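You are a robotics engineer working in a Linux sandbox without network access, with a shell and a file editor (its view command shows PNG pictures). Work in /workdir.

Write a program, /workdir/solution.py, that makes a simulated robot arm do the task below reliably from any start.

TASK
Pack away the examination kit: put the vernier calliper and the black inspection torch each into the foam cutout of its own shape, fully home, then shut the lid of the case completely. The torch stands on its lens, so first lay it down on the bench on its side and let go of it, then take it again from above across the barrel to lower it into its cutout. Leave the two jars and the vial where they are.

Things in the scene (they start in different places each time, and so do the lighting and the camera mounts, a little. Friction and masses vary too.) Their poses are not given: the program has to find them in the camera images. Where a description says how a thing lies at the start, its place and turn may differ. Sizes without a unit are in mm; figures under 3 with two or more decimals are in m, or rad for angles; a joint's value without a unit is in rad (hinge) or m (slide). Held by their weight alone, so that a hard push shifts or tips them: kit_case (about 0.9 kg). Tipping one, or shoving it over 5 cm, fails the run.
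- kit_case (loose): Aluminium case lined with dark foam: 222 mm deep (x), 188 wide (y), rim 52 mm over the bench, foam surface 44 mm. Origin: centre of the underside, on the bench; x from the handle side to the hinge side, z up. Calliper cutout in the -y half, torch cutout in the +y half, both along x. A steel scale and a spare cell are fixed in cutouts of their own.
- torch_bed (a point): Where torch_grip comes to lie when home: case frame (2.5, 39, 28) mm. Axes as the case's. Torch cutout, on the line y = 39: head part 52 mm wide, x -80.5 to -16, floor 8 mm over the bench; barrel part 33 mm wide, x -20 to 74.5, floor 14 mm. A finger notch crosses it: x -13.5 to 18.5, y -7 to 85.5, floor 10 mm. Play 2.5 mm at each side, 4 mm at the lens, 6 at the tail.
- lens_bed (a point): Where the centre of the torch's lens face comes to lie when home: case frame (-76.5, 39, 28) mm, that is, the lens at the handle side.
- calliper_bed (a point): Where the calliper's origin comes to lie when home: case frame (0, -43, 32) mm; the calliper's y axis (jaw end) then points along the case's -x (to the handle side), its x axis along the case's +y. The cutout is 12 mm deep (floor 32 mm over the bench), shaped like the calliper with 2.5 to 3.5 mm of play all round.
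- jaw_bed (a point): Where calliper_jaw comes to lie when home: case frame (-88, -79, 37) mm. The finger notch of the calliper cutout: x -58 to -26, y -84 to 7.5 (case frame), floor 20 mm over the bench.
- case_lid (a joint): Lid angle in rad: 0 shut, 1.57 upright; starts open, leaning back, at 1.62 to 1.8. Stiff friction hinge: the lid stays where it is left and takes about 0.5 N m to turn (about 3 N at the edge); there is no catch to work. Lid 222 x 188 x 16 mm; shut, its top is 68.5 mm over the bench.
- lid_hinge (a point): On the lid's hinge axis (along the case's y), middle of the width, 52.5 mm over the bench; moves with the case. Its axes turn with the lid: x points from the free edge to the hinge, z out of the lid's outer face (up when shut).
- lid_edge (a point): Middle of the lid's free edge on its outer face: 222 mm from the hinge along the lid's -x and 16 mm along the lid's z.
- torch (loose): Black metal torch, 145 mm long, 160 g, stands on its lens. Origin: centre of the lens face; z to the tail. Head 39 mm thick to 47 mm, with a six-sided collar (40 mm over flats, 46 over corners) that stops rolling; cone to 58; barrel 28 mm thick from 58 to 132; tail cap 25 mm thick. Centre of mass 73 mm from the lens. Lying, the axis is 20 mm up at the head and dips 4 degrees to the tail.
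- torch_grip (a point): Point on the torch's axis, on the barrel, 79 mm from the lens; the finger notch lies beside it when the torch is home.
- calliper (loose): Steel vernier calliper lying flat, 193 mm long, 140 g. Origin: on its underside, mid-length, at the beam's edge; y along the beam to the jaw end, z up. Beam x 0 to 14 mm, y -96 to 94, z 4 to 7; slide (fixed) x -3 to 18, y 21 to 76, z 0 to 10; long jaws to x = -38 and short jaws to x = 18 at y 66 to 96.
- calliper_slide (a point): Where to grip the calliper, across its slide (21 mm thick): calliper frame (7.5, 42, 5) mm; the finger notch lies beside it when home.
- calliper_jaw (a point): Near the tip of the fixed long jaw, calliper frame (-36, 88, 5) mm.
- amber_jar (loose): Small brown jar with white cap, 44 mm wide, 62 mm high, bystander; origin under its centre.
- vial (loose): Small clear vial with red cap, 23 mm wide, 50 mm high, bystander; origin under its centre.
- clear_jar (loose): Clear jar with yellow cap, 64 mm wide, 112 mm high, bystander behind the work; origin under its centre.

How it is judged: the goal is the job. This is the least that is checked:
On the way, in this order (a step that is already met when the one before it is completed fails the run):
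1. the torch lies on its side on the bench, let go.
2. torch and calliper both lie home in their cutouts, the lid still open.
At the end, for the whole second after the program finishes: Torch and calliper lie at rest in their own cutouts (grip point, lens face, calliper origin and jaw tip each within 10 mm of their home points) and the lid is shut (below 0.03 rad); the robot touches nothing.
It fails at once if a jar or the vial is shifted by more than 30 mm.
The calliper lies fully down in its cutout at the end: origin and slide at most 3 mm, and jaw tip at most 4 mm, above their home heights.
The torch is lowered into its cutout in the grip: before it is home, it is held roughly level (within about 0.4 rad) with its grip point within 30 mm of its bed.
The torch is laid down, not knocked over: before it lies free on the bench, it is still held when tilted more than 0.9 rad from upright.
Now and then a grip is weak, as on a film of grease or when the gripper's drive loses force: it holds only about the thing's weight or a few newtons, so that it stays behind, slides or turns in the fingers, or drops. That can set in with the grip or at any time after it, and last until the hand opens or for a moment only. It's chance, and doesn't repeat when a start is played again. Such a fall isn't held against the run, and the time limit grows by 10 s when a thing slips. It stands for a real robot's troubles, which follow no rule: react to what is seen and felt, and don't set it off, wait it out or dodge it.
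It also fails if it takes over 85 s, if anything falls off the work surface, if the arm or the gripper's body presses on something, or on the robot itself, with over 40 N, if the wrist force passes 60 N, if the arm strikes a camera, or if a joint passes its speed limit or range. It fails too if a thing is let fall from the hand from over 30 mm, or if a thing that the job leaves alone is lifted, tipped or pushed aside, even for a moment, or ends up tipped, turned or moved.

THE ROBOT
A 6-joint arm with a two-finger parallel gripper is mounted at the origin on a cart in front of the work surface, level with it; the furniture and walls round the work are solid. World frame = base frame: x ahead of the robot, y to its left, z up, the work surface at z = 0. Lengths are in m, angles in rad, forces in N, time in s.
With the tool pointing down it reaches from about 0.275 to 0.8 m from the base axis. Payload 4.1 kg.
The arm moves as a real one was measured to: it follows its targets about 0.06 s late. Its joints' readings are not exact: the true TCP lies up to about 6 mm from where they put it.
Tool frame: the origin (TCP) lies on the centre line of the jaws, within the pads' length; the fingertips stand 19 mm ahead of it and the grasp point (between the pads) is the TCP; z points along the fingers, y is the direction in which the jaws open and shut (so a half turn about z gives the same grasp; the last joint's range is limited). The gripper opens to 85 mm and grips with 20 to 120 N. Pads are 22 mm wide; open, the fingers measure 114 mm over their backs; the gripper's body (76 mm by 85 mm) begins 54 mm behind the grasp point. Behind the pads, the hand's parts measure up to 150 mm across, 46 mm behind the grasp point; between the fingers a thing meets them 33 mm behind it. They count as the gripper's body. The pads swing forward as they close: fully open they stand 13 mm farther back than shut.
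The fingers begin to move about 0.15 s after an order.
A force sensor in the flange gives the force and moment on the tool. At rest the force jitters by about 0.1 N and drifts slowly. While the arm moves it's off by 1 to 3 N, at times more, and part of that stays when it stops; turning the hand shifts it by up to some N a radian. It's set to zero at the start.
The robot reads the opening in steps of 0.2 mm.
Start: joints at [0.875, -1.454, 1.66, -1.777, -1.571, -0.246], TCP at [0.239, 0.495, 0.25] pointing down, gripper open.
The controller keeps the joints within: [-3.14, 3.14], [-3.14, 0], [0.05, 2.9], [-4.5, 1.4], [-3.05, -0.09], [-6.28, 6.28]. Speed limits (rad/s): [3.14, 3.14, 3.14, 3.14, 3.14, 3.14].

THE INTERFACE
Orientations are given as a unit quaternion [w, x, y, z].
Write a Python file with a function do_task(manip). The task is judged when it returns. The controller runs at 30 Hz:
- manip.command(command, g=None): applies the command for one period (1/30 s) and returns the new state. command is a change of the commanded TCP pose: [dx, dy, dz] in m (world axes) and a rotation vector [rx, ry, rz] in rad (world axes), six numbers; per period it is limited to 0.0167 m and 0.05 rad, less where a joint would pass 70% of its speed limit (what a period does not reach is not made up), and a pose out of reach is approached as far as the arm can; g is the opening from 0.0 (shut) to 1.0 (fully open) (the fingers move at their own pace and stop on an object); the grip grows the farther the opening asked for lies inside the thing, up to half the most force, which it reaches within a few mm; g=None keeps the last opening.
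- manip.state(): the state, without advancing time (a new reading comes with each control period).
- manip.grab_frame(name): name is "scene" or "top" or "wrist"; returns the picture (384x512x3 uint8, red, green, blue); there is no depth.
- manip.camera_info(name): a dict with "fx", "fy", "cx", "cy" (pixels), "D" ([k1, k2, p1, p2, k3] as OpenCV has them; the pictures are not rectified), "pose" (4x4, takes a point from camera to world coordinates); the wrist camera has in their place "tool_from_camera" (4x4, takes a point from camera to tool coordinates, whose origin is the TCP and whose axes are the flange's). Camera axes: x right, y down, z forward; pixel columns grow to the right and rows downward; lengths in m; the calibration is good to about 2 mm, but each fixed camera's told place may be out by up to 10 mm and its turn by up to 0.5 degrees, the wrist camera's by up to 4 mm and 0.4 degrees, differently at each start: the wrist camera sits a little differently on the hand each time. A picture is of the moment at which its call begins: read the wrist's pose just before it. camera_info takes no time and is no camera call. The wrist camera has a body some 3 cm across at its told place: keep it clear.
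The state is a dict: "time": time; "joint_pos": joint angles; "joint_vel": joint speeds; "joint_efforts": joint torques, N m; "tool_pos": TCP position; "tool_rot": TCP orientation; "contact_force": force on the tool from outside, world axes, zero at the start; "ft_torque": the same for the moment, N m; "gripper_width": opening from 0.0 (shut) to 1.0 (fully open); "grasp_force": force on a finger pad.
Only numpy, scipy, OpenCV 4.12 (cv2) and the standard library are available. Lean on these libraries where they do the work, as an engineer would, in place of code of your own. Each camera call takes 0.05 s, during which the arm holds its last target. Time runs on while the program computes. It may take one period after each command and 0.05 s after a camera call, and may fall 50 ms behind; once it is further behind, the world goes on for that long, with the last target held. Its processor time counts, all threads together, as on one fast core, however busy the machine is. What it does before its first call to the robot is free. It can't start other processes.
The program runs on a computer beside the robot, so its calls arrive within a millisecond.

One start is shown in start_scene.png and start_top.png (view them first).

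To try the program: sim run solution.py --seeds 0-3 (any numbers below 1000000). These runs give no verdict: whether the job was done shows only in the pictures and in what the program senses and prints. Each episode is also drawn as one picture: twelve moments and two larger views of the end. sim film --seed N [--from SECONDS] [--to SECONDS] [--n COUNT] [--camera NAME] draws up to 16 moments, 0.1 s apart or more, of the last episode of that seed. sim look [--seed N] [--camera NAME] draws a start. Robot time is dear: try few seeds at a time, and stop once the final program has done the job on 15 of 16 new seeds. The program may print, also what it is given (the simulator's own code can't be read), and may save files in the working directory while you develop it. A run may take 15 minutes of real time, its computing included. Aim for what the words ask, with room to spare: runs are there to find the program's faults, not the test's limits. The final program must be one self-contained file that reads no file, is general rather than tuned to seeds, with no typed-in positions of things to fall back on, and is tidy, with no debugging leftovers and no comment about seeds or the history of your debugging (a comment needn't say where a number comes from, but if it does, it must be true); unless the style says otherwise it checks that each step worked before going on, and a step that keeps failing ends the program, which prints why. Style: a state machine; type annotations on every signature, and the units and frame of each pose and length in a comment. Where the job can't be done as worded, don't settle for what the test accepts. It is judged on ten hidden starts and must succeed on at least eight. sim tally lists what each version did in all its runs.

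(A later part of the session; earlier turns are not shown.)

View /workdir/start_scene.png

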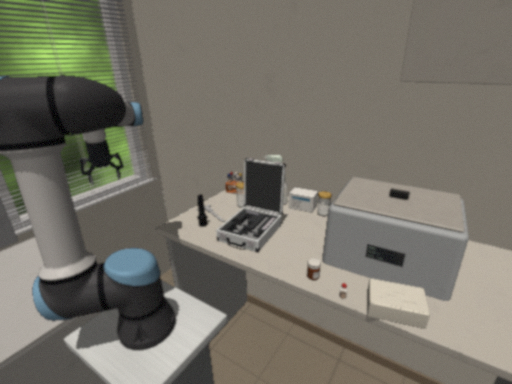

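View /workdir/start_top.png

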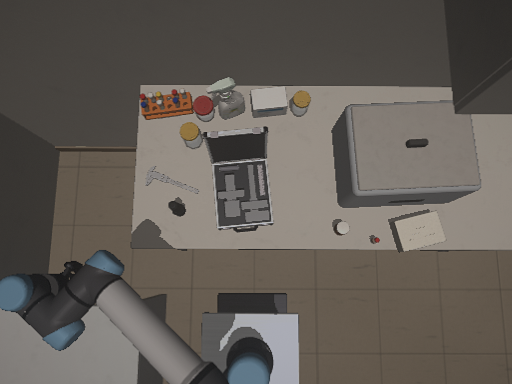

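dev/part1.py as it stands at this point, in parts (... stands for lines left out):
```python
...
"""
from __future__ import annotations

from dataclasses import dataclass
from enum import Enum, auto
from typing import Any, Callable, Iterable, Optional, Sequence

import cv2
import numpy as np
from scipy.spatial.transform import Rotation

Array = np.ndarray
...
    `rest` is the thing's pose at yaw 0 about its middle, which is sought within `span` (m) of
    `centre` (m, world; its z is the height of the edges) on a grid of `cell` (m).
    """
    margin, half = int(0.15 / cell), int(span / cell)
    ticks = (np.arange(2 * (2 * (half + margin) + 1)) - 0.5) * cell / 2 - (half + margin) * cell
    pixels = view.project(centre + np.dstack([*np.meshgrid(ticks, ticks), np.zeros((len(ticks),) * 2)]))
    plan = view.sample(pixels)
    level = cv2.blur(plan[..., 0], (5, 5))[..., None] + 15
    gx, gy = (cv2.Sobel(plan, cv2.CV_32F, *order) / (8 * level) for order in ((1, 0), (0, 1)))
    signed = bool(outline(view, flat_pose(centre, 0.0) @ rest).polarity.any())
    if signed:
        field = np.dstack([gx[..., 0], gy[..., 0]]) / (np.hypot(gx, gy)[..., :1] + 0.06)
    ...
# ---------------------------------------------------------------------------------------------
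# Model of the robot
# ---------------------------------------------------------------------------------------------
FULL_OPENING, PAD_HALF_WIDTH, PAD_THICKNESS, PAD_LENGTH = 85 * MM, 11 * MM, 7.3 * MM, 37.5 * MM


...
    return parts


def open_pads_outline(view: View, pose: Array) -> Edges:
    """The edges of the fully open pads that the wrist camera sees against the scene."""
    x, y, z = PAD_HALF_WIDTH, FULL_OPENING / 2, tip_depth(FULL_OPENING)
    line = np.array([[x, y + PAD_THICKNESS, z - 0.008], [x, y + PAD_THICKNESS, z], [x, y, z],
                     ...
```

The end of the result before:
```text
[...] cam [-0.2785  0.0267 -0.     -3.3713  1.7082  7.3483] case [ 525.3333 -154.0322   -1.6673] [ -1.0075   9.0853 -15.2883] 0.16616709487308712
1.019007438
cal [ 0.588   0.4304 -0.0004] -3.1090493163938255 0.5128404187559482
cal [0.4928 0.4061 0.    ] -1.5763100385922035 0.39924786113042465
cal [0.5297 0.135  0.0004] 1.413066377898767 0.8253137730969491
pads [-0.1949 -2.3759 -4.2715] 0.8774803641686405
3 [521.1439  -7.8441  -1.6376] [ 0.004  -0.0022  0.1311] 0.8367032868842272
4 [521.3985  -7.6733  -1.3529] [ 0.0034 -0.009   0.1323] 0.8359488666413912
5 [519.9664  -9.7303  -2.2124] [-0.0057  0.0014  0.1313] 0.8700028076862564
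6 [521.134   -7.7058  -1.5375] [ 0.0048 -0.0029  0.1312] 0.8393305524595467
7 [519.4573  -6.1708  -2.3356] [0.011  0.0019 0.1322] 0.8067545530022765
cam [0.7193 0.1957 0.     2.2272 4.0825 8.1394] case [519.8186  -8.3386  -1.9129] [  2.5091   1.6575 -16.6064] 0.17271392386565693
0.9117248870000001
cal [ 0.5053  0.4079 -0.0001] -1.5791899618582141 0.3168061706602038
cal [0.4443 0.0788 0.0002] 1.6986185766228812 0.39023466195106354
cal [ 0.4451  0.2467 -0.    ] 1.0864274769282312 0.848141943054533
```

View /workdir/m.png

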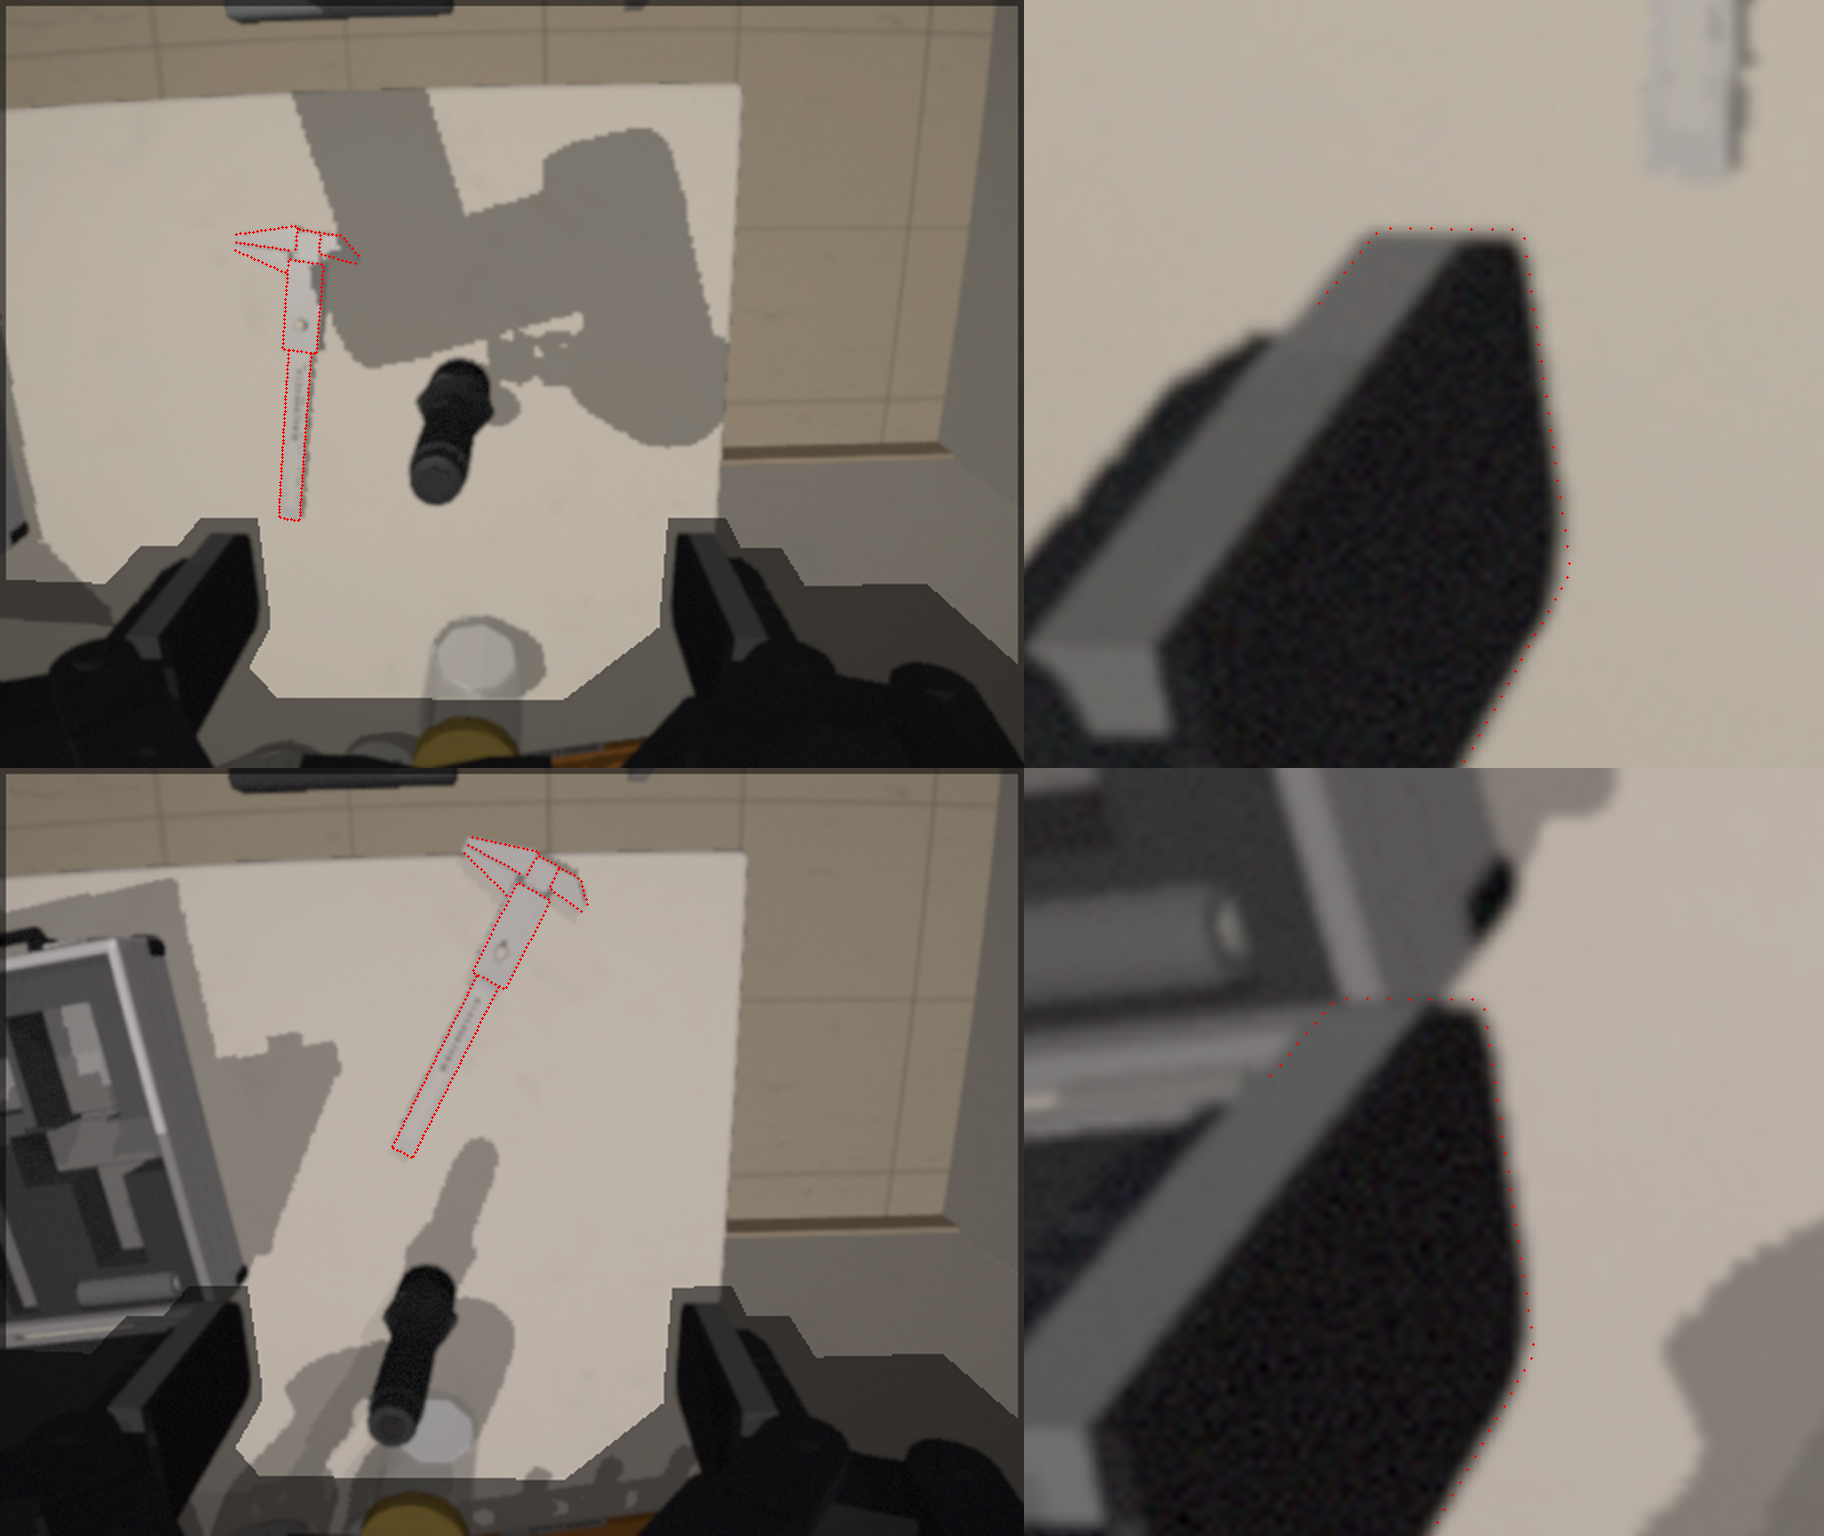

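```bash
cd /workdir; python3 - <<'E'
s=open('dev/part1.py').read()
s=s[:s.index("def open_pads_outline")]
s=s.replace("FULL_OPENING, PAD_HALF_WIDTH, PAD_THICKNESS, PAD_LENGTH = 85 * MM, 11 * MM, 7.3 * MM, 37.5 * MM",
"""FULL_OPENING, PAD_HALF_WIDTH, PAD_LENGTH = 85 * MM, 11 * MM, 37.5 * MM
SHOULDER_HEIGHT, UPPER_ARM, FOREARM = 0.1625, 0.425, 0.3922       # m
WRIST_OFFSET, WRIST_LINK, WRIST_TO_TCP = 0.1333, 0.0997, 0.2539   # m
JOINT_LOW = np.array([-3.0, -3.0, 0.35, -4.4, -2.9, -6.15])       # rad, inside the controller's range
JOINT_HIGH = np.array([3.0, -0.1, 2.6, 1.3, -0.25, 6.15])
PERIOD = 1 / 30                                                   # s""")
s=s.replace("margin, half = int(0.15 / cell)","margin, half = int((0.15 if rest[2, 3] < -0.04 else 0.11) / cell)") if False else s
s=s.replace("""    margin, half = int(0.15 / cell), int(span / cell)
""","""    sample = outline(view, flat_pose(centre, 0.0) @ rest)
    radius = np.linalg.norm(view.drop(sample.points, centre[2]) - centre, axis=1).max()
    margin, half = int(1.05 * radius / cell) + 1, int(span / cell)
""").replace("bool(outline(view, flat_pose(centre, 0.0) @ rest).polarity.any())","bool(sample.polarity.any())")
open('dev/part1.py','w').write(s)
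E
cat > dev/part2.py <<'E'
def open_pads_outline(view: View, pose: Array) -> Edges:
    """The edges of the fully open pads that the wrist camera sees against the scene."""
    line = np.array([[10, 49.8, -4], [10, 49.8, 3.8], [10, 42.5, 3.8], [-10, 42.5, 3.8],
                     [-10, 42.5, -20]]) * MM  # tool frame
    lines = [line[::-1], line * [1, -1, 1]]
    return sample_edges(apply(pose, np.vstack([p[:-1] for p in lines])),
                        apply(pose, np.vstack([p[1:] for p in lines])), 1, 1 * MM)


def hand_balls(opening: float) -> Array:
    """Balls [x, y, z, radius] (m, tool frame) that cover fingers, camera and wrist."""
    half = opening / 2 / MM
    fingers = [[0, side * y, z, r] for side in (1, -1)
               for y, z, r in ((half + 4, 7, 12), (half + 8, -12, 14), (half + 12, -35, 22), (48, -62, 27))]
    wrist = [[77, 10, -124, 28], [0, 0, -90, 46], [0, 0, -135, 46], [0, 0, -190, 50], [0, 0, -254, 70]]
    return np.array(fingers + wrist) * MM


def hand_turns(hands: Array) -> Array:
    """Rotation matrices (world from tool) of many hands."""
    return Rotation.from_euler("ZYX", hands[:, 3:] + [0.0, 0.0, np.pi]).as_matrix()


def joint_angles(hands: Array) -> Array:
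    """Elbow-up joint angles (rad) of many hands; the elbow comes out straight beyond reach."""
    turns = hand_turns(hands)
    x_axis, z_axis = turns[:, :, 0], turns[:, :, 2]
    wrist = hands[:, :3] - WRIST_TO_TCP * z_axis
    pan = np.arctan2(wrist[:, 1], wrist[:, 0]) - np.arcsin(
        np.minimum(WRIST_OFFSET / np.hypot(wrist[:, 0], wrist[:, 1]), 1.0))
    out, left = np.c_[np.cos(pan), np.sin(pan), 0 * pan], np.c_[-np.sin(pan), np.cos(pan), 0 * pan]
    link = unit(np.cross(z_axis, left))
    forearm_end = wrist - WRIST_LINK * link
    reach, rise = (forearm_end * out).sum(1), forearm_end[:, 2] - SHOULDER_HEIGHT
    elbow = np.arccos(np.clip((reach ** 2 + rise ** 2 - UPPER_ARM ** 2 - FOREARM ** 2)
                              / (2 * UPPER_ARM * FOREARM), -1, 1))
    lift = -np.arctan2(rise, reach) - np.arctan2(FOREARM * np.sin(elbow), UPPER_ARM + FOREARM * np.cos(elbow))
    bend = -np.pi / 2 - np.arctan2(link[:, 2], (link * out).sum(1)) - lift - elbow
    spin = np.arctan2((np.cross(link, x_axis) * z_axis).sum(1), (link * x_axis).sum(1))
    spin += 2 * np.pi * np.round((pan - hands[:, 3] - spin) / (2 * np.pi))
    return np.c_[pan, lift, elbow, bend, -np.arccos(np.clip((left * z_axis).sum(1), -1, 1)), spin]


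def reachable(hands: Array) -> Array:
    joints = joint_angles(hands)
    return ((joints > JOINT_LOW) & (joints < JOINT_HIGH)).all(axis=1)


def trajectory(waypoints: Sequence[Array], speed: float) -> Array:
    """One hand per period along the waypoints at up to `speed` (m/s), corners and ends rounded."""
    knots = np.vstack([np.linspace(a, b, 6, endpoint=False) for a, b in zip(waypoints, waypoints[1:])]
                      + [waypoints[-1]])
    steps, turns = np.diff(knots, axis=0), Rotation.from_matrix(hand_turns(knots))
    durations = np.max([np.linalg.norm(steps[:, :3], axis=1) / speed,
                        (turns[1:] * turns[:-1].inv()).magnitude() / 1.42,                 # rad/s
                        np.abs(np.diff(joint_angles(knots), axis=0)).max(axis=1) / 1.8], axis=0)
    times = np.r_[0, np.cumsum(np.minimum(durations, 2.0) + 1e-9)]
    window = np.hanning(12)[1:-1] / np.hanning(12).sum()
    ticks = np.arange(2 - len(window), times[-1] / PERIOD + len(window)) * PERIOD
    return np.column_stack([np.convolve(np.interp(ticks, times, k), window, "valid") for k in knots.T])


# ---------------------------------------------------------------------------------------------
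# The two things to pack, and what is in the way
# ---------------------------------------------------------------------------------------------
@dataclass(frozen=True, eq=False)
class Item:
    name: str
    outline: Outline
    rest: Array       # lying on the bench: pose about its middle, grip heading along +x
    level: float      # m over the bench: height of its outline when it lies there
    grip: Array       # tool_from_item when gripped from above; the camera is over its front end
    bed: Array        # case_from_item when home
    ends: Array       # m, own frame: front and back end
    balls: Array      # [x, y, z, radius], m, own frame: cover it
    parts: list       # convex bodies (m, own frame) that cover it
    thickness: float  # m, between the pads
    opening: float    # m, to take it and let it go
    entry: float      # m above home at which it can first touch the foam
    loose: tuple      # play in the grip along (m) and about (rad) its own axes

    @property
    def pivot(self) -> Array:
        """The TCP (m, own frame) when it is gripped."""
        return np.linalg.inv(self.grip)[:3, 3]


TORCH_AXES = np.array([[0, 0, -1.0], [0, 1, 0], [1, 0, 0]])  # tool axes from torch axes
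TORCH = Item(
    name="torch", outline=torch_outline,
    rest=make_pose(Rotation.from_euler("y", -np.pi / 2 - TORCH_DIP).as_matrix()
                   @ np.diag([-1.0, -1.0, 1.0]), [72 * MM, 0, 5 * MM]),
    level=17 * MM,
    grip=make_pose(TORCH_AXES, [79 * MM, 0, 7.5 * MM]),
    bed=make_pose([[0, 0, 1], [0, 1, 0], [-1, 0, 0]], np.array([-76, 39, 28]) * MM),
    ends=np.array([[0, 0, 0], [0, 0, 145]]) * MM,
    balls=np.array([[0, 0, z, r] for z, r in ((14, 23), (40, 23), (70, 16), (92, 16), (114, 16), (134, 16))]) * MM,
    parts=TORCH_PARTS, thickness=28 * MM, opening=48 * MM, entry=38 * MM,
    loose=(1.5 * MM, 0.7 * MM, 3 * MM, 0.005, 0.04, 1e-5))
CALLIPER = Item(
    name="calliper", outline=calliper_outline,
    rest=flat_pose([0, 0, -7 * MM], -np.pi / 2), level=7 * MM,
    grip=make_pose([[0, 1, 0], [1, 0, 0], [0, 0, -1]], np.array([-42, -7.5, 21.3]) * MM),
    bed=flat_pose(np.array([0, -43, 32]) * MM, np.pi / 2),
    ends=np.array([[7, 96, 5], [7, -96, 5]]) * MM,
    balls=np.array([[7, y, 5, 11] for y in range(-88, 90, 22)] + [[x, 82, 5, 12] for x in (-30, -12, 30)]) * MM,
    parts=[box_corners((-3, 18), (-96, 76), (0, 12)) * MM, box_corners((-38, 38), (66, 96), (3, 8)) * MM],
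    thickness=21 * MM, opening=42 * MM, entry=14 * MM,
    loose=(0.7 * MM, 3 * MM, 1 * MM, 0.02, 0.005, 0.004))

Box = tuple[Array, Array]  # pose (world) of the centre, half sizes (m)


def case_boxes(case: Array) -> list[Box]:
    """The case, its handle and the open lid at any of its start angles."""
    boxes = [(case @ flat_pose([0, 0, RIM_HEIGHT / 2], 0.0), np.r_[CASE_HALF + 2 * MM, RIM_HEIGHT / 2]),
             (case @ flat_pose([-CASE_HALF[0], 0, 0.025], 0.0), np.array([0.028, 0.045, 0.015]))]
    for angle in (1.62, 1.71, LID_WIDEST):
        lid = case @ make_pose(Rotation.from_euler("y", angle).as_matrix(), HINGE)
        boxes.append((lid @ flat_pose([-LID_LENGTH / 2, 0, LID_THICKNESS / 2], 0.0),
                      np.array([LID_LENGTH / 2, CASE_HALF[1], LID_THICKNESS / 2]) + 2 * MM))
    return boxes


def box_hull(box: Box) -> Array:
    """Corners (m, world) of a box."""
    return apply(box[0], box_corners(*np.c_[-box[1], box[1]]))


def item_boxes(item: Item, pose: Array) -> list[Box]:
    return [(pose @ flat_pose((part.max(0) + part.min(0)) / 2, 0.0), np.ptp(part, axis=0) / 2)
            for part in item.parts]


def held_balls(item: Item, tool_from_item: Array) -> Array:
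    """The item's balls (m, tool frame)."""
    return np.c_[apply(tool_from_item, item.balls[:, :3]), item.balls[:, 3]]


def clearance(hands: Array, balls: Array, boxes: Sequence[Box]) -> Array:
    """For each hand, the gap (m) between the balls (tool frame) and the nearest box."""
    centres = hands[:, None, :3] + balls[:, :3] @ hand_turns(hands).transpose(0, 2, 1)
    gaps = np.full(len(hands), np.inf)
    for pose, half in boxes:
        beyond = np.abs((centres - pose[:3, 3]) @ pose[:3, :3]) - half
        distance = np.linalg.norm(np.maximum(beyond, 0), axis=2) + np.minimum(beyond.max(axis=2), 0)
        gaps = np.minimum(gaps, (distance - balls[:, 3]).min(axis=1))
    return gaps


def crowding(gaps: Array, wanted: float) -> Array:
    """Cost, comparable to seconds of travel, of gaps (m) narrower than `wanted` (m)."""
    return (np.maximum(wanted - gaps, 0) / (5 * MM)) ** 2


def path_cost(path: Array, balls: Array, boxes: Sequence[Box]) -> float:
    if not reachable(path[len(path) // 8:]).all():
        return np.inf
    return float(PERIOD * (len(path) + 4 * crowding(clearance(path[::2], balls, boxes), 0.02).sum()))


def find_jars(top: View) -> list[Box]:
    """The tall jars, found by their yellow caps."""
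    yellow = cv2.inRange(cv2.cvtColor(top.image, cv2.COLOR_RGB2HSV), (17, 120, 40), (35, 255, 255))
    _, _, stats, centres = cv2.connectedComponentsWithStats(yellow)
    caps = centres[1:][stats[1:, cv2.CC_STAT_AREA] > 50]
    half = np.array([JAR_RADIUS + 5 * MM, JAR_RADIUS + 5 * MM, JAR_HEIGHT / 2])
    return [(flat_pose(top.unproject(cap, JAR_HEIGHT)[0] - [0, 0, half[2]], 0.0), half) for cap in caps]


def find_bench(top: View, known: Array) -> Array:
    """Outline (m, world x and y) of the plain patches that run between points (m, world) on the bench."""
    smooth = np.log(cv2.medianBlur(top.image, 5).astype(np.float32) + 10)
    plain = cv2.morphologyEx(smooth, cv2.MORPH_GRADIENT, np.ones((3, 3), np.uint8)).max(axis=2) < 0.05
    labels = cv2.connectedComponents((plain & (top.free > 0)).astype(np.uint8), connectivity=4)[1]
    sure = cv2.fillConvexPoly(np.zeros_like(top.free), cv2.convexHull(top.project(known).astype(np.int32)), 1)
    patches = np.flatnonzero(np.bincount(labels[sure > 0]) > 40)
    bench = np.isin(labels, patches[patches > 0]) | (sure > 0)
    return top.unproject(cv2.convexHull(cv2.findNonZero(bench.astype(np.uint8))), 0.0)[:, :2]


def depth_inside(polygon: Array, points: Array) -> Array:
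    """How far (m) world points lie inside a convex polygon (m, world x and y)."""
    faces = ConvexHull(polygon).equations
    return -(points[..., :2] @ faces[:, :2].T + faces[:, 2]).max(axis=-1)


# ---------------------------------------------------------------------------------------------
# Motion and sensing
# ---------------------------------------------------------------------------------------------
class State(Enum):
    SURVEY = auto()
    FIND = auto()
    GRASP_UPRIGHT = auto()
    LAY_DOWN = auto()
    PICK = auto()
    CARRY = auto()
    INSERT = auto()
    PUT_BACK = auto()
    VERIFY = auto()
    SHUT_LID = auto()
    DONE = auto()


class StepFailed(Exception):
    """A step did not work; the job goes on in state `resume`, or the program ends if that is None."""

    def __init__(self, reason: str, resume: Optional[State]) -> None:
        super().__init__(reason)
        self.resume = resume


class Arm:
    """The robot, with the hand it was last told to take."""

    def __init__(self, manip: Any) -> None:
        self.manip = manip
        self.state = manip.state()
        self.hand = pose_hand(self.pose(), self.state["joint_pos"][0] - self.state["joint_pos"][5])
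        self.camera = manip.camera_info("wrist")
        self.tool_from_camera = np.array(self.camera["tool_from_camera"])
        self.order = 1.0  # the opening asked for, as a share of the full one

    def pose(self) -> Array:
        """Measured TCP pose (world)."""
        turn = Rotation.from_quat(self.state["tool_rot"], scalar_first=True)
        return make_pose(turn.as_matrix(), self.state["tool_pos"])

    def opening(self) -> float:
        """Measured gap (m) between the pads."""
        return float(self.state["gripper_width"]) * FULL_OPENING

    def force(self) -> Array:
        """Force on the tool (N, world)."""
        return np.array(self.state["contact_force"])

    def step(self, hand: Array) -> None:
        turn = Rotation.from_matrix(hand_pose(hand)[:3, :3] @ hand_pose(self.hand)[:3, :3].T)
        self.state = self.manip.command(np.r_[hand[:3] - self.hand[:3], turn.as_rotvec()], self.order)
        self.hand = hand.copy()

    def wait(self, periods: int) -> None:
        for _ in range(periods):
            self.step(self.hand)

    def ask_opening(self, opening: float) -> None:
        """Let the fingers go to an opening (m) during the coming moves."""
        self.order = opening / FULL_OPENING

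    def set_opening(self, opening: float) -> None:
        """Move the fingers to an opening (m), or until they stop on a thing."""
        self.ask_opening(opening)
        self.wait(6)
        for _ in range(30):
            before = self.opening()
            self.wait(2)
            if abs(self.opening() - before) < 0.3 * MM:
                break

    def follow(self, path: Array, resume: Optional[State]) -> None:
        """Run along a path of hands; on a knock, back away and fail towards `resume`."""
        rest = self.force()
        for i, hand in enumerate(path):
            self.step(hand)
            if np.linalg.norm(self.force() - rest) > 22:
                for earlier in path[max(i - 8, 0):i][::-1]:
                    self.step(earlier)
                self.wait(4)
                raise StepFailed("the hand ran into something", resume)
        self.wait(3)

    def lower(self, z: float, speed: float, limit: float) -> bool:
        """Sink at `speed` (m/s) to height z (m, world); True if a force over `limit` (N) came first."""
        rest = self.force()
        while self.hand[2] > z:
            self.step(raised(self.hand, max(z, self.hand[2] - speed * PERIOD)))
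            if np.linalg.norm(self.force() - rest) > limit:
                self.step(raised(self.hand, self.state["tool_pos"][2] + 0.2 * MM))
                return True
        return False

    def look(self) -> View:
        """Wrist picture, with the fingers marked as hiding the scene."""
        self.state = self.manip.state()
        tool = self.pose()
        view = View(self.manip.grab_frame("wrist"), self.camera, tool @ self.tool_from_camera)
        for part in finger_parts(self.opening()):
            view.hide(apply(tool, part))
        return view

    def look_from_top(self) -> View:
        info = self.manip.camera_info("top")
        return View(self.manip.grab_frame("top"), info, np.array(info["pose"]))

    def calibrate(self, images: Sequence[Array]) -> float:
        """Correct the wrist camera's mount from pictures of the open pads; returns the fit's support."""
        views = [View(image, self.camera, self.tool_from_camera) for image in images]
        seen, support = fit(views, open_pads_outline, np.eye(4), [4 * MM] * 3 + [1e-5, 1e-5, 0.005],
                            (16, 12, 8, 6, 4, 3, 2, 2))
        if support > SEEN:
            self.tool_from_camera = np.linalg.inv(seen) @ self.tool_from_camera
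        return support


# ---------------------------------------------------------------------------------------------
# The job
# ---------------------------------------------------------------------------------------------
SEEN = 0.55                           # share of an outline that must be found to trust a fit
MAX_FAILURES = 4                      # of one step with one thing
FREE_SPEED, LOADED_SPEED = 0.45, 0.3  # m/s
REACH = (0.3, 0.76)                   # m from the base axis: where things can be taken
OVERVIEW_HEIGHT = 0.31                # m, world: TCP height at which the fingers clear the open lid
CARRY_HEIGHT = 0.098                  # m over the bench: TCP height at which a thing clears the rim
LEAN = np.radians(55)                 # hand's pitch when it takes the upright torch
UPRIGHT_GRIP, UPRIGHT_DEPTH = 85 * MM, 7 * MM  # up the torch's axis; that point's z in the tool frame
LID_CONTACT = 195 * MM                # from the hinge: where the fingers push the lid


def stands(torch: Array) -> bool:
    return bool(torch[2, 2] > 0.9)


def squared_up(item: Item, pose: Array) -> Array:
    """The lying torch's pose (world) with its x axis down, as its roll makes no difference."""
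    if item is not TORCH or stands(pose):
        return pose
    side = unit(np.cross([0, 0, 1.0], pose[:3, 2]))
    return make_pose(np.c_[np.cross(side, pose[:3, 2]), side, pose[:3, 2]], pose[:3, 3])


def middle(item: Item, pose: Array) -> Array:
    """The item's middle (m, world)."""
    return apply(pose, item.ends.mean(axis=0))


class Job:
    """The state machine: each step returns the next state or raises StepFailed."""

    def __init__(self, manip: Any) -> None:
        self.arm = Arm(manip)
        self.parked = self.arm.hand.copy()   # the start, clear of the top camera's view
        self.item = TORCH                    # the thing being packed
        self.poses: dict[Item, Array] = {}   # world; where each thing was last seen or let go
        self.packed: set[Item] = set()
        self.case = np.eye(4)                # world; its z is the bench's height
        self.jars: list[Box] = []
        self.bench = np.zeros((0, 2))        # m, world x and y: outline
        self.held: Optional[Array] = None    # tool_from_item while the item is in the hand
        self.taken_at = self.arm.hand.copy() # hand at which the item was gripped
        self.lay_path = np.zeros((0, 6))     # hands that turn the upright torch onto its side
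        self.jams = 0

    def run(self) -> None:
        steps = {State.SURVEY: self.survey, State.FIND: self.find, State.GRASP_UPRIGHT: self.grasp_upright,
                 State.LAY_DOWN: self.lay_down, State.PICK: self.pick, State.CARRY: self.carry,
                 State.INSERT: self.insert, State.PUT_BACK: self.put_back, State.VERIFY: self.verify,
                 State.SHUT_LID: self.shut_lid}
        state, failures = State.SURVEY, Counter()
        while state is not State.DONE:
            try:
                state = steps[state]()
            except StepFailed as failure:
                failures[state, self.item] += 1
                print(f"{self.arm.state['time']:.1f} s, {state.name}: {failure}")
                if failure.resume is None or failures[state, self.item] >= MAX_FAILURES:
                    print(f"Giving up in {state.name}: {failure}")
                    return
                state = failure.resume
        print(f"Kit packed and lid shut after {self.arm.state['time']:.1f} s")

    # ---- moving -------------------------------------------------------------------------------
    def obstacles(self, without: Optional[Item] = None) -> list[Box]:
        boxes = case_boxes(self.case) + self.jars
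        for item, pose in self.poses.items():
            if item is not without and item not in self.packed:
                boxes += item_boxes(item, pose)
        return boxes

    def balls(self) -> Array:
        """Balls (m, tool frame) that cover the hand and what it holds."""
        hand = hand_balls(max(self.arm.opening(), self.arm.order * FULL_OPENING))
        return hand if self.held is None else np.vstack([hand, held_balls(self.item, self.held)])

    def fallback(self) -> State:
        return State.FIND if self.held is None else State.PUT_BACK

    def move(self, waypoints: Sequence[Array], speed: float) -> None:
        """Go straight through the waypoints (hands) at `speed` (m/s)."""
        self.arm.follow(trajectory([self.arm.hand, *waypoints], speed), self.fallback())

    def travel(self, goal: Array, floor: float = 0.0, resume: Optional[State] = None) -> None:
        """Take the quickest clear way to a hand, crossing at TCP height `floor` (m, world) or above."""
        start, balls = self.arm.hand, self.balls()
        boxes = self.obstacles(None if self.held is None else self.item)
        speed = FREE_SPEED if self.held is None else LOADED_SPEED
        beside_case = apply(self.case, np.array([-0.06, 0.24, 0.0]))
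        best_cost, best_path = np.inf, None
        for winding in (0.0, -2 * np.pi, 2 * np.pi):
            end = goal + [0, 0, 0, winding, 0, 0]
            if abs(end[3] - start[3]) > 5.0 or not reachable(end[None])[0]:
                continue
            lowest = max(floor, start[2], end[2])
            routes = [[raised(start, max(start[2], floor)), raised(end, max(end[2], floor))]]
            for z in [lowest] + [z for z in (0.17, 0.24, OVERVIEW_HEIGHT + 0.02) if z > lowest]:
                routes.append([raised(start, z), raised(end, z)])
                routes.append([raised(start, z), np.r_[beside_case[:2], z, end[3:]], raised(end, z)])
            for route in routes:
                path = trajectory([start, *route, end], speed)
                cost = path_cost(path, balls, boxes) if len(path) * PERIOD < best_cost else np.inf
                if cost < best_cost:
                    best_cost, best_path = cost, path
        if best_path is None or clearance(best_path[len(best_path) // 4:], balls, boxes).min() < -0.012:
            raise StepFailed("there is no clear way to the next pose", resume or self.fallback())
        self.arm.follow(best_path, resume or self.fallback())

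    def overview(self, point: Array) -> Array:
        """Hand from which the wrist camera sees the surroundings of a point (m, world)."""
        spot = point[:2] - [0.01, 0.0]
        spot *= np.clip(np.linalg.norm(spot), REACH[0] + 0.1, REACH[1] - 0.05) / np.linalg.norm(spot)
        return np.r_[spot, OVERVIEW_HEIGHT, np.pi, 0.0, 0.0]

    def grip_hand(self, pose: Array, tool_from_item: Array) -> Array:
        """Hand that holds the item at a pose (world)."""
        return pose_hand(pose @ np.linalg.inv(tool_from_item), self.arm.hand[3])

    # ---- seeing -------------------------------------------------------------------------------
    def refit_case(self, view: View) -> None:
        case, support = fit([view], case_outline, self.case, [3 * MM, 3 * MM, 1 * MM, 1e-5, 1e-5, 0.004])
        if support < SEEN:
            raise StepFailed("the case is not where it was", self.fallback())
        self.case = case

    def on_bench(self, item: Item, views: Sequence[View], centre: Array, span: float, yaws: Array
                 ) -> tuple[Array, float]:
        """Pose (world) and support of the item lying on the bench within `span` (m) of `centre` (m, world)."""
        centre = np.r_[centre[:2], self.case[2, 3] + item.level]
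        guess = search(views[0], item.outline, item.rest, centre, span, yaws, 2 * MM if span < 0.06 else 3.5 * MM)[0]
        spread = ((1.5 * MM, 8 * MM, 8 * MM, 0.05, 0.005, 1e-5) if item is TORCH
                  else (5 * MM, 5 * MM, 1.5 * MM, 0.003, 0.003, 0.05))
        return fit(views, item.outline, guess, spread, (5, 4, 3, 2, 2), item.pivot)

    def upright(self, views: Sequence[View], centre: Array, span: float) -> tuple[Array, float]:
        """Pose (world) and support of the torch standing within `span` (m) of `centre` (m, world)."""
        guess = search_standing_torch(views[0], centre, span)
        guess[2, 3] = self.case[2, 3]
        return fit(views, torch_outline, guess, [8 * MM, 8 * MM, 1 * MM, 1e-5, 1e-5, 1e-5])

    def on_case(self, views: Sequence[View]) -> tuple[Array, float]:
        """Pose (world) and support of the item lying on the case, level or not."""
        item, results = self.item, []
        spread = [0.01] * 3 + ([0.05, 0.2, 1e-5] if item is TORCH else [0.2, 0.1, 0.05])
        for height in (0.025, FOAM_HEIGHT):
            centre = apply(self.case, np.array([-0.02, 0.03, height + item.level]))
            for guess in search(views[0], item.outline, item.rest, centre, 0.14, ALL_YAWS, 3.5 * MM, 2):
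                results.append(fit(views, item.outline, guess, spread, (12, 10, 8, 6, 4, 3, 2, 2), item.pivot))
        return max(results, key=lambda result: result[1])

    def near_bed(self, views: Sequence[View]) -> tuple[Array, float]:
        """Pose (world) and support of the item in or on its cutout."""
        item, bed = self.item, self.case @ self.item.bed
        spread = [3 * MM] * 3 + [0.02, 0.02, 1e-5 if item is TORCH else 0.02]
        return fit(views, item.outline, bed, spread, (6, 4, 3, 2, 2), item.pivot)

    def is_home(self, pose: Array) -> bool:
        error = apply(pose, self.item.ends) - apply(self.case @ self.item.bed, self.item.ends)
        return bool(np.linalg.norm(error[:, :2], axis=1).max() < 7 * MM and np.abs(error[:, 2]).max() < 4.5 * MM)

    def check_grip(self) -> View:
        """Make sure that the item still sits in the fingers, and follow a small shift of it."""
        item, view, tool = self.item, self.arm.look(), self.arm.pose()
        if self.arm.opening() < item.thickness / 2:
            self.poses[item], self.held = tool @ self.held, None
            raise StepFailed(f"the {item.name} fell from the fingers", State.FIND)
        seen, support = fit([view], item.outline, tool @ self.held, item.loose, (12, 8, 6, 4, 3, 2, 2), item.pivot)
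        held = np.linalg.inv(tool) @ seen
        shift = np.linalg.norm(apply(held, item.pivot) - apply(item.grip, item.pivot))
        turn = Rotation.from_matrix(held[:3, :3] @ item.grip[:3, :3].T).magnitude()
        if support < SEEN or shift > 5 * MM or turn > 0.12:
            raise StepFailed(f"the {item.name} slipped in the fingers", State.PUT_BACK)
        self.held = held
        for part in item.parts:
            view.hide(apply(seen, part))
        return view

    # ---- gripping -----------------------------------------------------------------------------
    def close_on_item(self, tool_from_item: Array) -> None:
        self.arm.set_opening(0.0)
        width, squeeze = self.arm.opening(), self.arm.state["grasp_force"]
        if abs(width - self.item.thickness) > 4 * MM or squeeze < 15:
            self.arm.set_opening(self.item.opening)
            raise StepFailed(f"bad grip on the {self.item.name}: {width / MM:.0f} mm, {squeeze:.0f} N", State.FIND)
        self.held, self.taken_at = tool_from_item, self.arm.hand.copy()

    def let_go(self, opening: float) -> None:
        """Open the fingers to `opening` (m)."""
        self.poses[self.item], self.held = self.arm.pose() @ self.held, None
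        self.arm.set_opening(opening)

    # ---- planning the lay-down ----------------------------------------------------------------
    def plan_lay_down(self) -> tuple[Array, Array, Array]:
        """The hand that takes the upright torch, tool_from_torch, and the path that lays it down."""
        point = apply(self.poses[TORCH], np.array([0, 0, UPRIGHT_GRIP]))
        boxes, bench = self.obstacles(TORCH), self.case[2, 3]

        def hands_at(points: Array, yaws: Array, pitch: Any) -> Array:
            """Hands that put the gripped point of the torch's axis at `points` (m, world)."""
            hands = np.c_[np.broadcast_to(points, (len(yaws), 3)), yaws, pitch + 0 * yaws, 0 * yaws]
            hands[:, :3] -= UPRIGHT_DEPTH * hand_turns(hands)[:, :, 2]
            return hands

        def awkwardness(hands: Array) -> Array:
            """Cost of an elbow that is nearly folded or stretched."""
            return np.where(reachable(hands), 6 * np.maximum(np.abs(joint_angles(hands)[:, 2] - 1.7) - 0.5, 0), np.inf)

        yaws = np.arange(0.5, 2 * np.pi - 0.5, 0.2)
        grasps = hands_at(point, yaws, LEAN)
        grasp_costs = np.zeros(len(grasps))
        for back in (0.0, 0.04, 0.08):
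            hands = grasps - back * np.c_[hand_turns(grasps)[:, :, 2], np.zeros((len(grasps), 3))]
            grasp_costs += crowding(clearance(hands, hand_balls(FULL_OPENING), boxes), 0.03) + awkwardness(hands) / 3
        held = np.linalg.inv(hand_pose(grasps[0])) @ flat_pose(self.poses[TORCH][:3, 3], yaws[0] + np.pi)
        balls = np.vstack([hand_balls(TORCH.opening + 0.01), held_balls(TORCH, held)])

        ticks = np.arange(-0.2, 0.201, 0.025)
        grid = np.array(np.meshgrid(ticks, ticks, np.pi + np.arange(-2.0, 2.01, 0.33))).reshape(3, -1).T
        spots, yaws = np.c_[point[:2] + grid[:, :2], np.full(len(grid), bench + 0.02)], grid[:, 2]
        along = np.c_[np.cos(yaws), np.sin(yaws), 0 * yaws]
        inside = np.minimum(depth_inside(self.bench, spots + 0.085 * along),
                            depth_inside(self.bench, spots - 0.06 * along))
        keep = (inside > 0.025) & (np.linalg.norm(spots[:, :2], axis=1) < REACH[1] - 0.06)
        spots, yaws, inside = spots[keep], yaws[keep], inside[keep]
        if not len(spots):
            raise StepFailed("there is no room to lay the torch down", None)
        lays = hands_at(spots, yaws, LEAN - np.pi / 2)
        retakes = hands_at(spots, yaws, 0.0)
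        gaps = np.minimum(clearance(lays, balls, boxes), clearance(retakes, hand_balls(TORCH.opening), boxes))
        lay_costs = (crowding(gaps, 0.03) + crowding(inside, 0.06) / 4 + awkwardness(lays)
                     + 5 * np.linalg.norm(spots - point, axis=1)
                     + 0.5 * np.abs(yaws - np.pi - heading(self.case[:3, 0])))

        costs = grasp_costs[:, None] + lay_costs + 0.4 * np.abs(grasps[:, 3:4] - yaws)
        plans, tilts = [], np.linspace(0, np.pi / 2, 7)
        for flat in np.argsort(costs, axis=None)[:240:8]:
            g, k = np.unravel_index(flat, costs.shape)
            points = np.linspace(point, spots[k], len(tilts))
            points[:, 2] = bench + UPRIGHT_GRIP * np.cos(tilts) + 0.023 * np.sin(tilts) + 0.022
            hands = hands_at(points, np.linspace(grasps[g, 3], yaws[k], len(tilts)), LEAN - tilts)
            path = trajectory([grasps[g], *hands], 0.15)
            plans.append((costs[g, k] + path_cost(path, balls, boxes), grasps[g], path))
        cost, grasp, path = min(plans, key=lambda plan: plan[0])
        if not np.isfinite(cost):
            raise StepFailed("the torch cannot be laid down within reach", None)
        return grasp, held, path

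    # ---- the steps ----------------------------------------------------------------------------
    def survey(self) -> State:
        """Find everything roughly from the top, then exactly with the wrist camera."""
        arm = self.arm
        arm.ask_opening(FULL_OPENING)
        if np.abs(arm.hand - self.parked).max() > 0.01:
            self.travel(self.parked, resume=State.SURVEY)
        top, first = arm.look_from_top(), arm.look()
        ahead, rest = np.array([np.mean(REACH), 0.0, 0.046]), flat_pose([0, 0, -0.046], 0.0)
        case = search(top, case_outline, rest, ahead, 0.25, np.arange(-1.0, 1.01, 0.05), 4 * MM)[0]
        self.case, support = fit([top], case_outline, case, [0.01, 0.01, 1e-5, 1e-5, 1e-5, 0.05], (3, 2, 2))
        if support < SEEN:
            raise StepFailed("the top camera shows no case", State.SURVEY)
        self.jars = find_jars(top)
        for box in self.obstacles():
            top.hide(box_hull(box))
        torch = search_standing_torch(top, ahead, 0.45)
        self.poses = {TORCH: torch}

        self.travel(self.overview((torch[:3, 3] + apply(self.case, np.array([0, 0.3, 0]))) / 2), resume=State.SURVEY)
        over_bench = arm.look()
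        told = arm.tool_from_camera
        if arm.calibrate([first.image, over_bench.image]) < SEEN:
            raise StepFailed("the wrist camera does not show the pads", State.SURVEY)
        over_bench.pose = over_bench.pose @ np.linalg.inv(told) @ arm.tool_from_camera

        self.travel(np.r_[apply(self.case, np.array([-0.02, 0, 0.24])), np.pi + heading(self.case[:3, 0]), 0, 0],
                    resume=State.SURVEY)
        view = arm.look()
        yaws = heading(self.case[:3, 0]) + np.arange(-0.06, 0.061, 0.02)
        case = search(view, case_outline, rest, self.case[:3, 3] + [0, 0, 0.046], 0.04, yaws, 2 * MM)[0]
        case, support = fit([view], case_outline, case, [0.01, 0.01, 0.005, 1e-5, 1e-5, 0.05])
        if support < SEEN:
            raise StepFailed("the wrist camera shows no case", State.SURVEY)
        top.pose[:2, 3] += case[:2, 3] - self.case[:2, 3]
        self.case, self.jars = case, find_jars(top)

        for box in case_boxes(case):
            over_bench.hide(box_hull(box))
        torch, support = self.upright([over_bench], torch[:3, 3], 0.05)
        if support < SEEN:
            raise StepFailed("no upright torch is to be seen", State.SURVEY)
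        for part in TORCH.parts:
            over_bench.hide(apply(torch, part))
        below = over_bench.unproject(np.array([256.0, 160.0]), 0.0)[0]
        calliper, support = self.on_bench(CALLIPER, [over_bench], below, 0.18, ALL_YAWS)
        if support < SEEN:
            raise StepFailed("no calliper is to be seen", State.SURVEY)
        self.poses = {TORCH: torch, CALLIPER: calliper}
        self.bench = find_bench(top, np.vstack([torch[:3, 3], middle(CALLIPER, calliper), case[:3, 3],
                                                apply(case, np.array([CASE_HALF[0], CASE_HALF[1], 0]))]))
        return State.GRASP_UPRIGHT

    def find(self) -> State:
        """Look for the item again, wherever it has come to lie."""
        item, arm = self.item, self.arm
        arm.set_opening(max(arm.opening(), item.opening))
        near = middle(item, self.poses[item])
        self.move([raised(arm.hand, max(arm.hand[2], self.case[2, 3] + 0.15))], LOADED_SPEED)
        arm.ask_opening(FULL_OPENING)
        views = []
        for side in (0.04, -0.04):
            hand = self.overview(near) + [0, side, 0, 0, 0, 0]
            self.travel(np.r_[hand[:3], arm.hand[3] if False else hand[3], 0, 0])
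            views.insert(0, arm.look())
        results = [self.on_bench(item, views, near, 0.16, ALL_YAWS)]
        if item is TORCH:
            results.append(self.upright(views, near, 0.16))
        if np.linalg.norm(near[:2] - self.case[:2, 3]) < 0.25 and max(r[1] for r in results) < 0.7:
            results += [self.near_bed(views), self.on_case(views)]
        pose, support = max(results, key=lambda result: result[1])
        if support < SEEN:
            raise StepFailed(f"the {item.name} is not to be seen", State.FIND)
        self.poses[item] = squared_up(item, pose)
        if self.is_home(pose):
            return self.next_item()
        return State.GRASP_UPRIGHT if item is TORCH and stands(pose) else State.PICK

    def grasp_upright(self) -> State:
        """Take the standing torch across its barrel with the hand leaning."""
        arm = self.arm
        grasp, held, path = self.plan_lay_down()
        arm.ask_opening(FULL_OPENING)
        self.travel(grasp - 0.08 * np.r_[hand_pose(grasp)[:3, 2], 0, 0, 0])
        torch = self.poses[TORCH]
        seen, support = fit([arm.look()], torch_outline, torch, [3 * MM, 3 * MM, 1 * MM, 1e-5, 1e-5, 1e-5],
                            (12, 8, 6, 4, 3, 2))
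        correction = np.r_[seen[:3, 3] - torch[:3, 3] if support > 0.4 else np.zeros(3),
                           arm.hand[3] - grasp[3], 0, 0]
        arm.ask_opening(60 * MM)
        self.move([grasp + correction], 0.15)
        self.close_on_item(held)
        self.lay_path = path + correction
        return State.LAY_DOWN

    def lay_down(self) -> State:
        """Turn the torch onto its side, set it on the bench and let go."""
        arm = self.arm
        arm.follow(self.lay_path, State.PUT_BACK)
        if arm.opening() < TORCH.thickness / 2:
            self.poses[TORCH], self.held = arm.pose() @ self.held, None
            raise StepFailed("the torch fell from the fingers", State.FIND)
        drop = (arm.pose() @ self.held)[2, 3] - self.case[2, 3] - 0.02
        floor = arm.hand[2] - drop
        if not arm.lower(floor + 8 * MM, 0.02, 6.0):
            arm.lower(floor - 5 * MM, 0.01, 4.0)
        self.let_go(60 * MM)
        self.poses[TORCH] = squared_up(TORCH, self.poses[TORCH])
        self.move([raised(arm.hand, arm.hand[2] + 0.04)], LOADED_SPEED)
        return State.PICK

    def pick(self) -> State:
        """Take the lying item from above."""
        item, arm = self.item, self.arm
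        pose = self.poses[item]
        on_bench = middle(item, pose)[2] < self.case[2, 3] + item.level + 8 * MM
        arm.ask_opening(item.opening)
        hand = self.grip_hand(pose, item.grip)
        self.travel(np.r_[hand[:2], hand[2] + 0.1, hand[3], 0, 0])
        view = arm.look()
        if on_bench:
            pose, support = self.on_bench(item, [view], middle(item, pose), 0.04, hand[3] + np.arange(-0.3, 0.31, 0.04))
        else:
            pose, support = fit([view], item.outline, pose, [2 * MM] * 3 + [0.02] * 3, pivot=item.pivot)
        if support < SEEN:
            raise StepFailed(f"the {item.name} is not where it should be", State.FIND)
        self.poses[item] = pose = squared_up(item, pose)
        hand = self.grip_hand(pose, item.grip)
        self.move([raised(hand, hand[2] + 0.05), raised(hand, hand[2] + (3 if on_bench else 16) * MM)], 0.2)
        if arm.lower(hand[2], 0.012, 6.0):
            self.move([raised(arm.hand, arm.hand[2] + 3 * MM)], 0.05)
        held = np.linalg.inv(hand_pose(arm.hand)) @ pose
        self.close_on_item(held)
        self.move([raised(arm.hand, arm.hand[2] + 0.025)], 0.15)
        self.check_grip()
        return State.CARRY

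    def carry(self) -> State:
        """Bring the item over its cutout."""
        z = self.case[2, 3] + CARRY_HEIGHT
        self.travel(raised(self.grip_hand(self.case @ self.item.bed, self.held), z), z)
        self.jams = 0
        return State.INSERT

    def insert(self) -> State:
        """Line the item up with its cutout as the wrist camera sees both, lower it and let go."""
        item, arm = self.item, self.arm
        self.refit_case(self.check_grip())
        nudge = flat_pose([(0.0, 2 * MM, -2 * MM)[self.jams], 0, 0], 0.0)
        home = self.grip_hand(self.case @ nudge @ item.bed, self.held)
        self.move([raised(home, home[2] + item.entry + 0.01), raised(home, home[2] + item.entry)], 0.1)
        if not arm.lower(home[2] + 3 * MM, 0.016, 7.0):
            arm.lower(home[2] - 3 * MM, 0.007, 3.5)
        if arm.hand[2] > home[2] + 4.5 * MM:
            self.jams += 1
            self.move([raised(arm.hand, self.case[2, 3] + CARRY_HEIGHT)], 0.15)
            raise StepFailed(f"the {item.name} caught on the foam", State.INSERT if self.jams < 3 else State.PUT_BACK)
        self.let_go(item.opening - 4 * MM)
        return State.VERIFY

    def put_back(self) -> State:
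        """Set the badly held item down where it was taken, to take it afresh."""
        arm = self.arm
        if np.linalg.norm(arm.hand[:2] - self.taken_at[:2]) > 0.01:
            z = max(arm.hand[2], self.case[2, 3] + CARRY_HEIGHT)
            self.travel(raised(self.taken_at, z), z)
        arm.lower(self.taken_at[2] + 2 * MM, 0.025, 15.0)
        self.let_go(self.item.opening)
        return State.FIND

    def verify(self) -> State:
        """Rise and check that the item lies in its cutout."""
        self.move([raised(self.arm.hand, self.case[2, 3] + 0.15)], LOADED_SPEED)
        view = self.arm.look()
        self.refit_case(view)
        pose, support = self.near_bed([view])
        if support < 0.45 or not self.is_home(pose):
            raise StepFailed(f"the {self.item.name} is not seen to lie home", State.FIND)
        return self.next_item()

    def next_item(self) -> State:
        self.packed.add(self.item)
        if self.item is CALLIPER:
            return State.SHUT_LID
        self.item = CALLIPER
        return State.PICK

    def lid_hand(self, angle: float, pitch: float) -> Array:
        """Hand whose shut fingertips touch the lid's outer face at a lid angle (rad)."""
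        lid = self.case @ make_pose(Rotation.from_euler("y", angle).as_matrix(), HINGE)
        yaw = heading(self.case[:3, 0]) + np.pi
        yaw += 2 * np.pi * np.round((self.arm.hand[3] - yaw) / (2 * np.pi))
        hand = np.r_[apply(lid, np.array([-LID_CONTACT, 0, LID_THICKNESS])), yaw, pitch, 0.0]
        hand[:3] -= hand_pose(hand)[:3, :3] @ [PAD_HALF_WIDTH, 0, tip_depth(0.0)]
        return hand

    def shut_lid(self) -> State:
        """Reach over the lid, draw it forward along its arc and press it down."""
        arm = self.arm
        arm.ask_opening(0.0)
        over = self.case[2, 3] + OVERVIEW_HEIGHT + 0.005
        for pitch in (0.0, 0.15, 0.3):
            behind = self.lid_hand(LID_WIDEST, pitch) + np.r_[(0.022 + 0.03 * pitch) * self.case[:3, 0], 0, 0, 0]
            if joint_angles(raised(behind, over)[None])[0, 2] > 0.7:
                break
        front = np.r_[apply(self.case, np.array([0.03, 0, 0]))[:2], over, behind[3:]]
        arm.follow(trajectory([arm.hand, front, raised(behind, over), raised(behind, over - 0.02)], LOADED_SPEED),
                   State.SHUT_LID)
        arc = [self.lid_hand(angle, pitch * angle / LID_WIDEST) for angle in np.linspace(LID_WIDEST, 0.05, 24)]
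        arm.follow(trajectory([arm.hand, behind, *arc], 0.13), State.SHUT_LID)
        shut = self.lid_hand(0.0, 0.0)
        pressed = arm.lower(shut[2] - 4 * MM, 0.007, 6.0)
        gap = arm.hand[2] - shut[2]
        arm.follow(trajectory([arm.hand, raised(arm.hand, arm.hand[2] + 0.06)], 0.2), State.SHUT_LID)
        if not pressed or gap > 3.5 * MM:
            raise StepFailed("the lid does not come down onto the rim", State.SHUT_LID)
        return State.DONE


ALL_YAWS = np.arange(0.0, 2 * np.pi, 0.07)  # rad


def do_task(manip: Any) -> None:
    cv2.setNumThreads(1)
    Job(manip).run()
E
sed -i 's/^from dataclasses import/from collections import Counter\nfrom dataclasses import/; s/^from scipy.spatial.transform/from scipy.spatial import ConvexHull\nfrom scipy.spatial.transform/' dev/part1.py
cat dev/part1.py dev/part2.py > solution.py
cat > dev/tail.py <<'E'


# ---- development harness ----
import pickle, time as _time, os as _os
_LOG=[]; _TR=[]
_fit=fit
def fit(views,outline,guess,spread,*a,**k):
    p,s=_fit(views,outline,guess,spread,*a,**k)
    _LOG.append(dict(t=_J.arm.state['time'],name=outline.__name__,ims=[v.image for v in views],free=[v.free.copy() for v in views],poses=[v.pose.copy() for v in views],K=views[0].matrix,D=views[0].distortion,guess=guess,pose=p,s=s,spread=spread))
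    d=np.linalg.inv(guess)@p
    if VERB: print(f"   fit {outline.__name__[:8]} s={s:.2f} p={np.round(p[:3,3]*1e3,1)} d={np.round(d[:3,3]*1e3,1)} {np.round(Rotation.from_matrix(d[:3,:3]).as_rotvec(),3)}")
    return p,s
VERB=True
def _wrap(cls,n):
    f=getattr(cls,n)
    def g(self,*a,**k):
        print(f"[{self.arm.state['time']:.1f}] {n}")
        return f(self,*a,**k)
    setattr(cls,n,g)
for _n in "survey find grasp_upright lay_down pick carry insert put_back verify shut_lid".split(): _wrap(Job,_n)
_low=Arm.lower
def _l(self,z,sp,lim):
    r=_low(self,z,sp,lim)
    if VERB: print(f"   lower to {z*1e3:.1f}: {r} at {self.hand[2]*1e3:.1f}")
    return r
Arm.lower=_l
_step=Arm.step
def _s(self,h):
    _step(self,h);s=self.state;_TR.append(np.r_[s['time'],h,s['tool_pos'],s['contact_force'],s['ft_torque'],s['gripper_width']*85,s['grasp_force'],s['joint_pos']])
Arm.step=_s
def do_task(manip):
    global _J
    cv2.setNumThreads(1)
    _J=Job(manip);tag=int(abs(manip.camera_info('top')['pose'][0,3])*1e6)%100000
    print('tag',tag)
    try:_J.run()
    finally: pickle.dump((_LOG,np.array(_TR)),open(f'data/r_{tag}.pkl','wb'))
E
cat > dev/go.sh <<'E'
cd /workdir; cat solution.py dev/tail.py > dev/dbg.py; sim run dev/dbg.py --seeds $1
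E
python3 - <<'E'
import numpy as np
from solution import *
np.set_printoptions(precision=4,suppress=True)
print(joint_angles(np.array([[.2391,.4953,.2503,1.121,0,0]])))
for it in (TORCH,CALLIPER):
    p=flat_pose([0,0,it.level],0)@it.rest; print(it.name,apply(p,it.ends),pose_hand(squared_up(it,p)@np.linalg.inv(it.grip),0),pose_hand(it.bed@np.linalg.inv(it.grip),3),np.linalg.det(it.grip),np.linalg.det(it.bed)); print(p,squared_up(it,p))
import pickle,glob
E
```

```text
[[ 0.8762 -1.4528  1.6592 -1.7771 -1.5708 -0.2448]]
torch [[ 0.072   0.      0.022 ]
 [-0.0726  0.      0.0119]] [-0.0073  0.      0.024   0.     -0.0698  0.    ] [0.003  0.039  0.0355 3.1416 0.     0.    ] 1.0 1.0
[[ 0.0698  0.     -0.9976  0.072 ]
 [ 0.     -1.      0.      0.    ]
 [-0.9976  0.     -0.0698  0.022 ]
 [ 0.      0.      0.      1.    ]] [[ 0.0698 -0.     -0.9976  0.072 ]
 [-0.     -1.      0.      0.    ]
 [-0.9976  0.     -0.0698  0.022 ]
 [ 0.      0.      0.      1.    ]]
calliper [[ 0.096 -0.007  0.005]
 [-0.096 -0.007  0.005]] [ 0.042  -0.0075  0.0213  0.      0.      0.    ] [-0.042  -0.0355  0.0533  3.1416  0.      0.    ] 1.0 1.0
[[ 0.  1.  0.  0.]
 [-1.  0.  0.  0.]
 [ 0.  0.  1.  0.]
 [ 0.  0.  0.  1.]] [[ 0.  1.  0.  0.]
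 [-1.  0.  0.  0.]
 [ 0.  0.  1.  0.]
 [ 0.  0.  0.  1.]]
```

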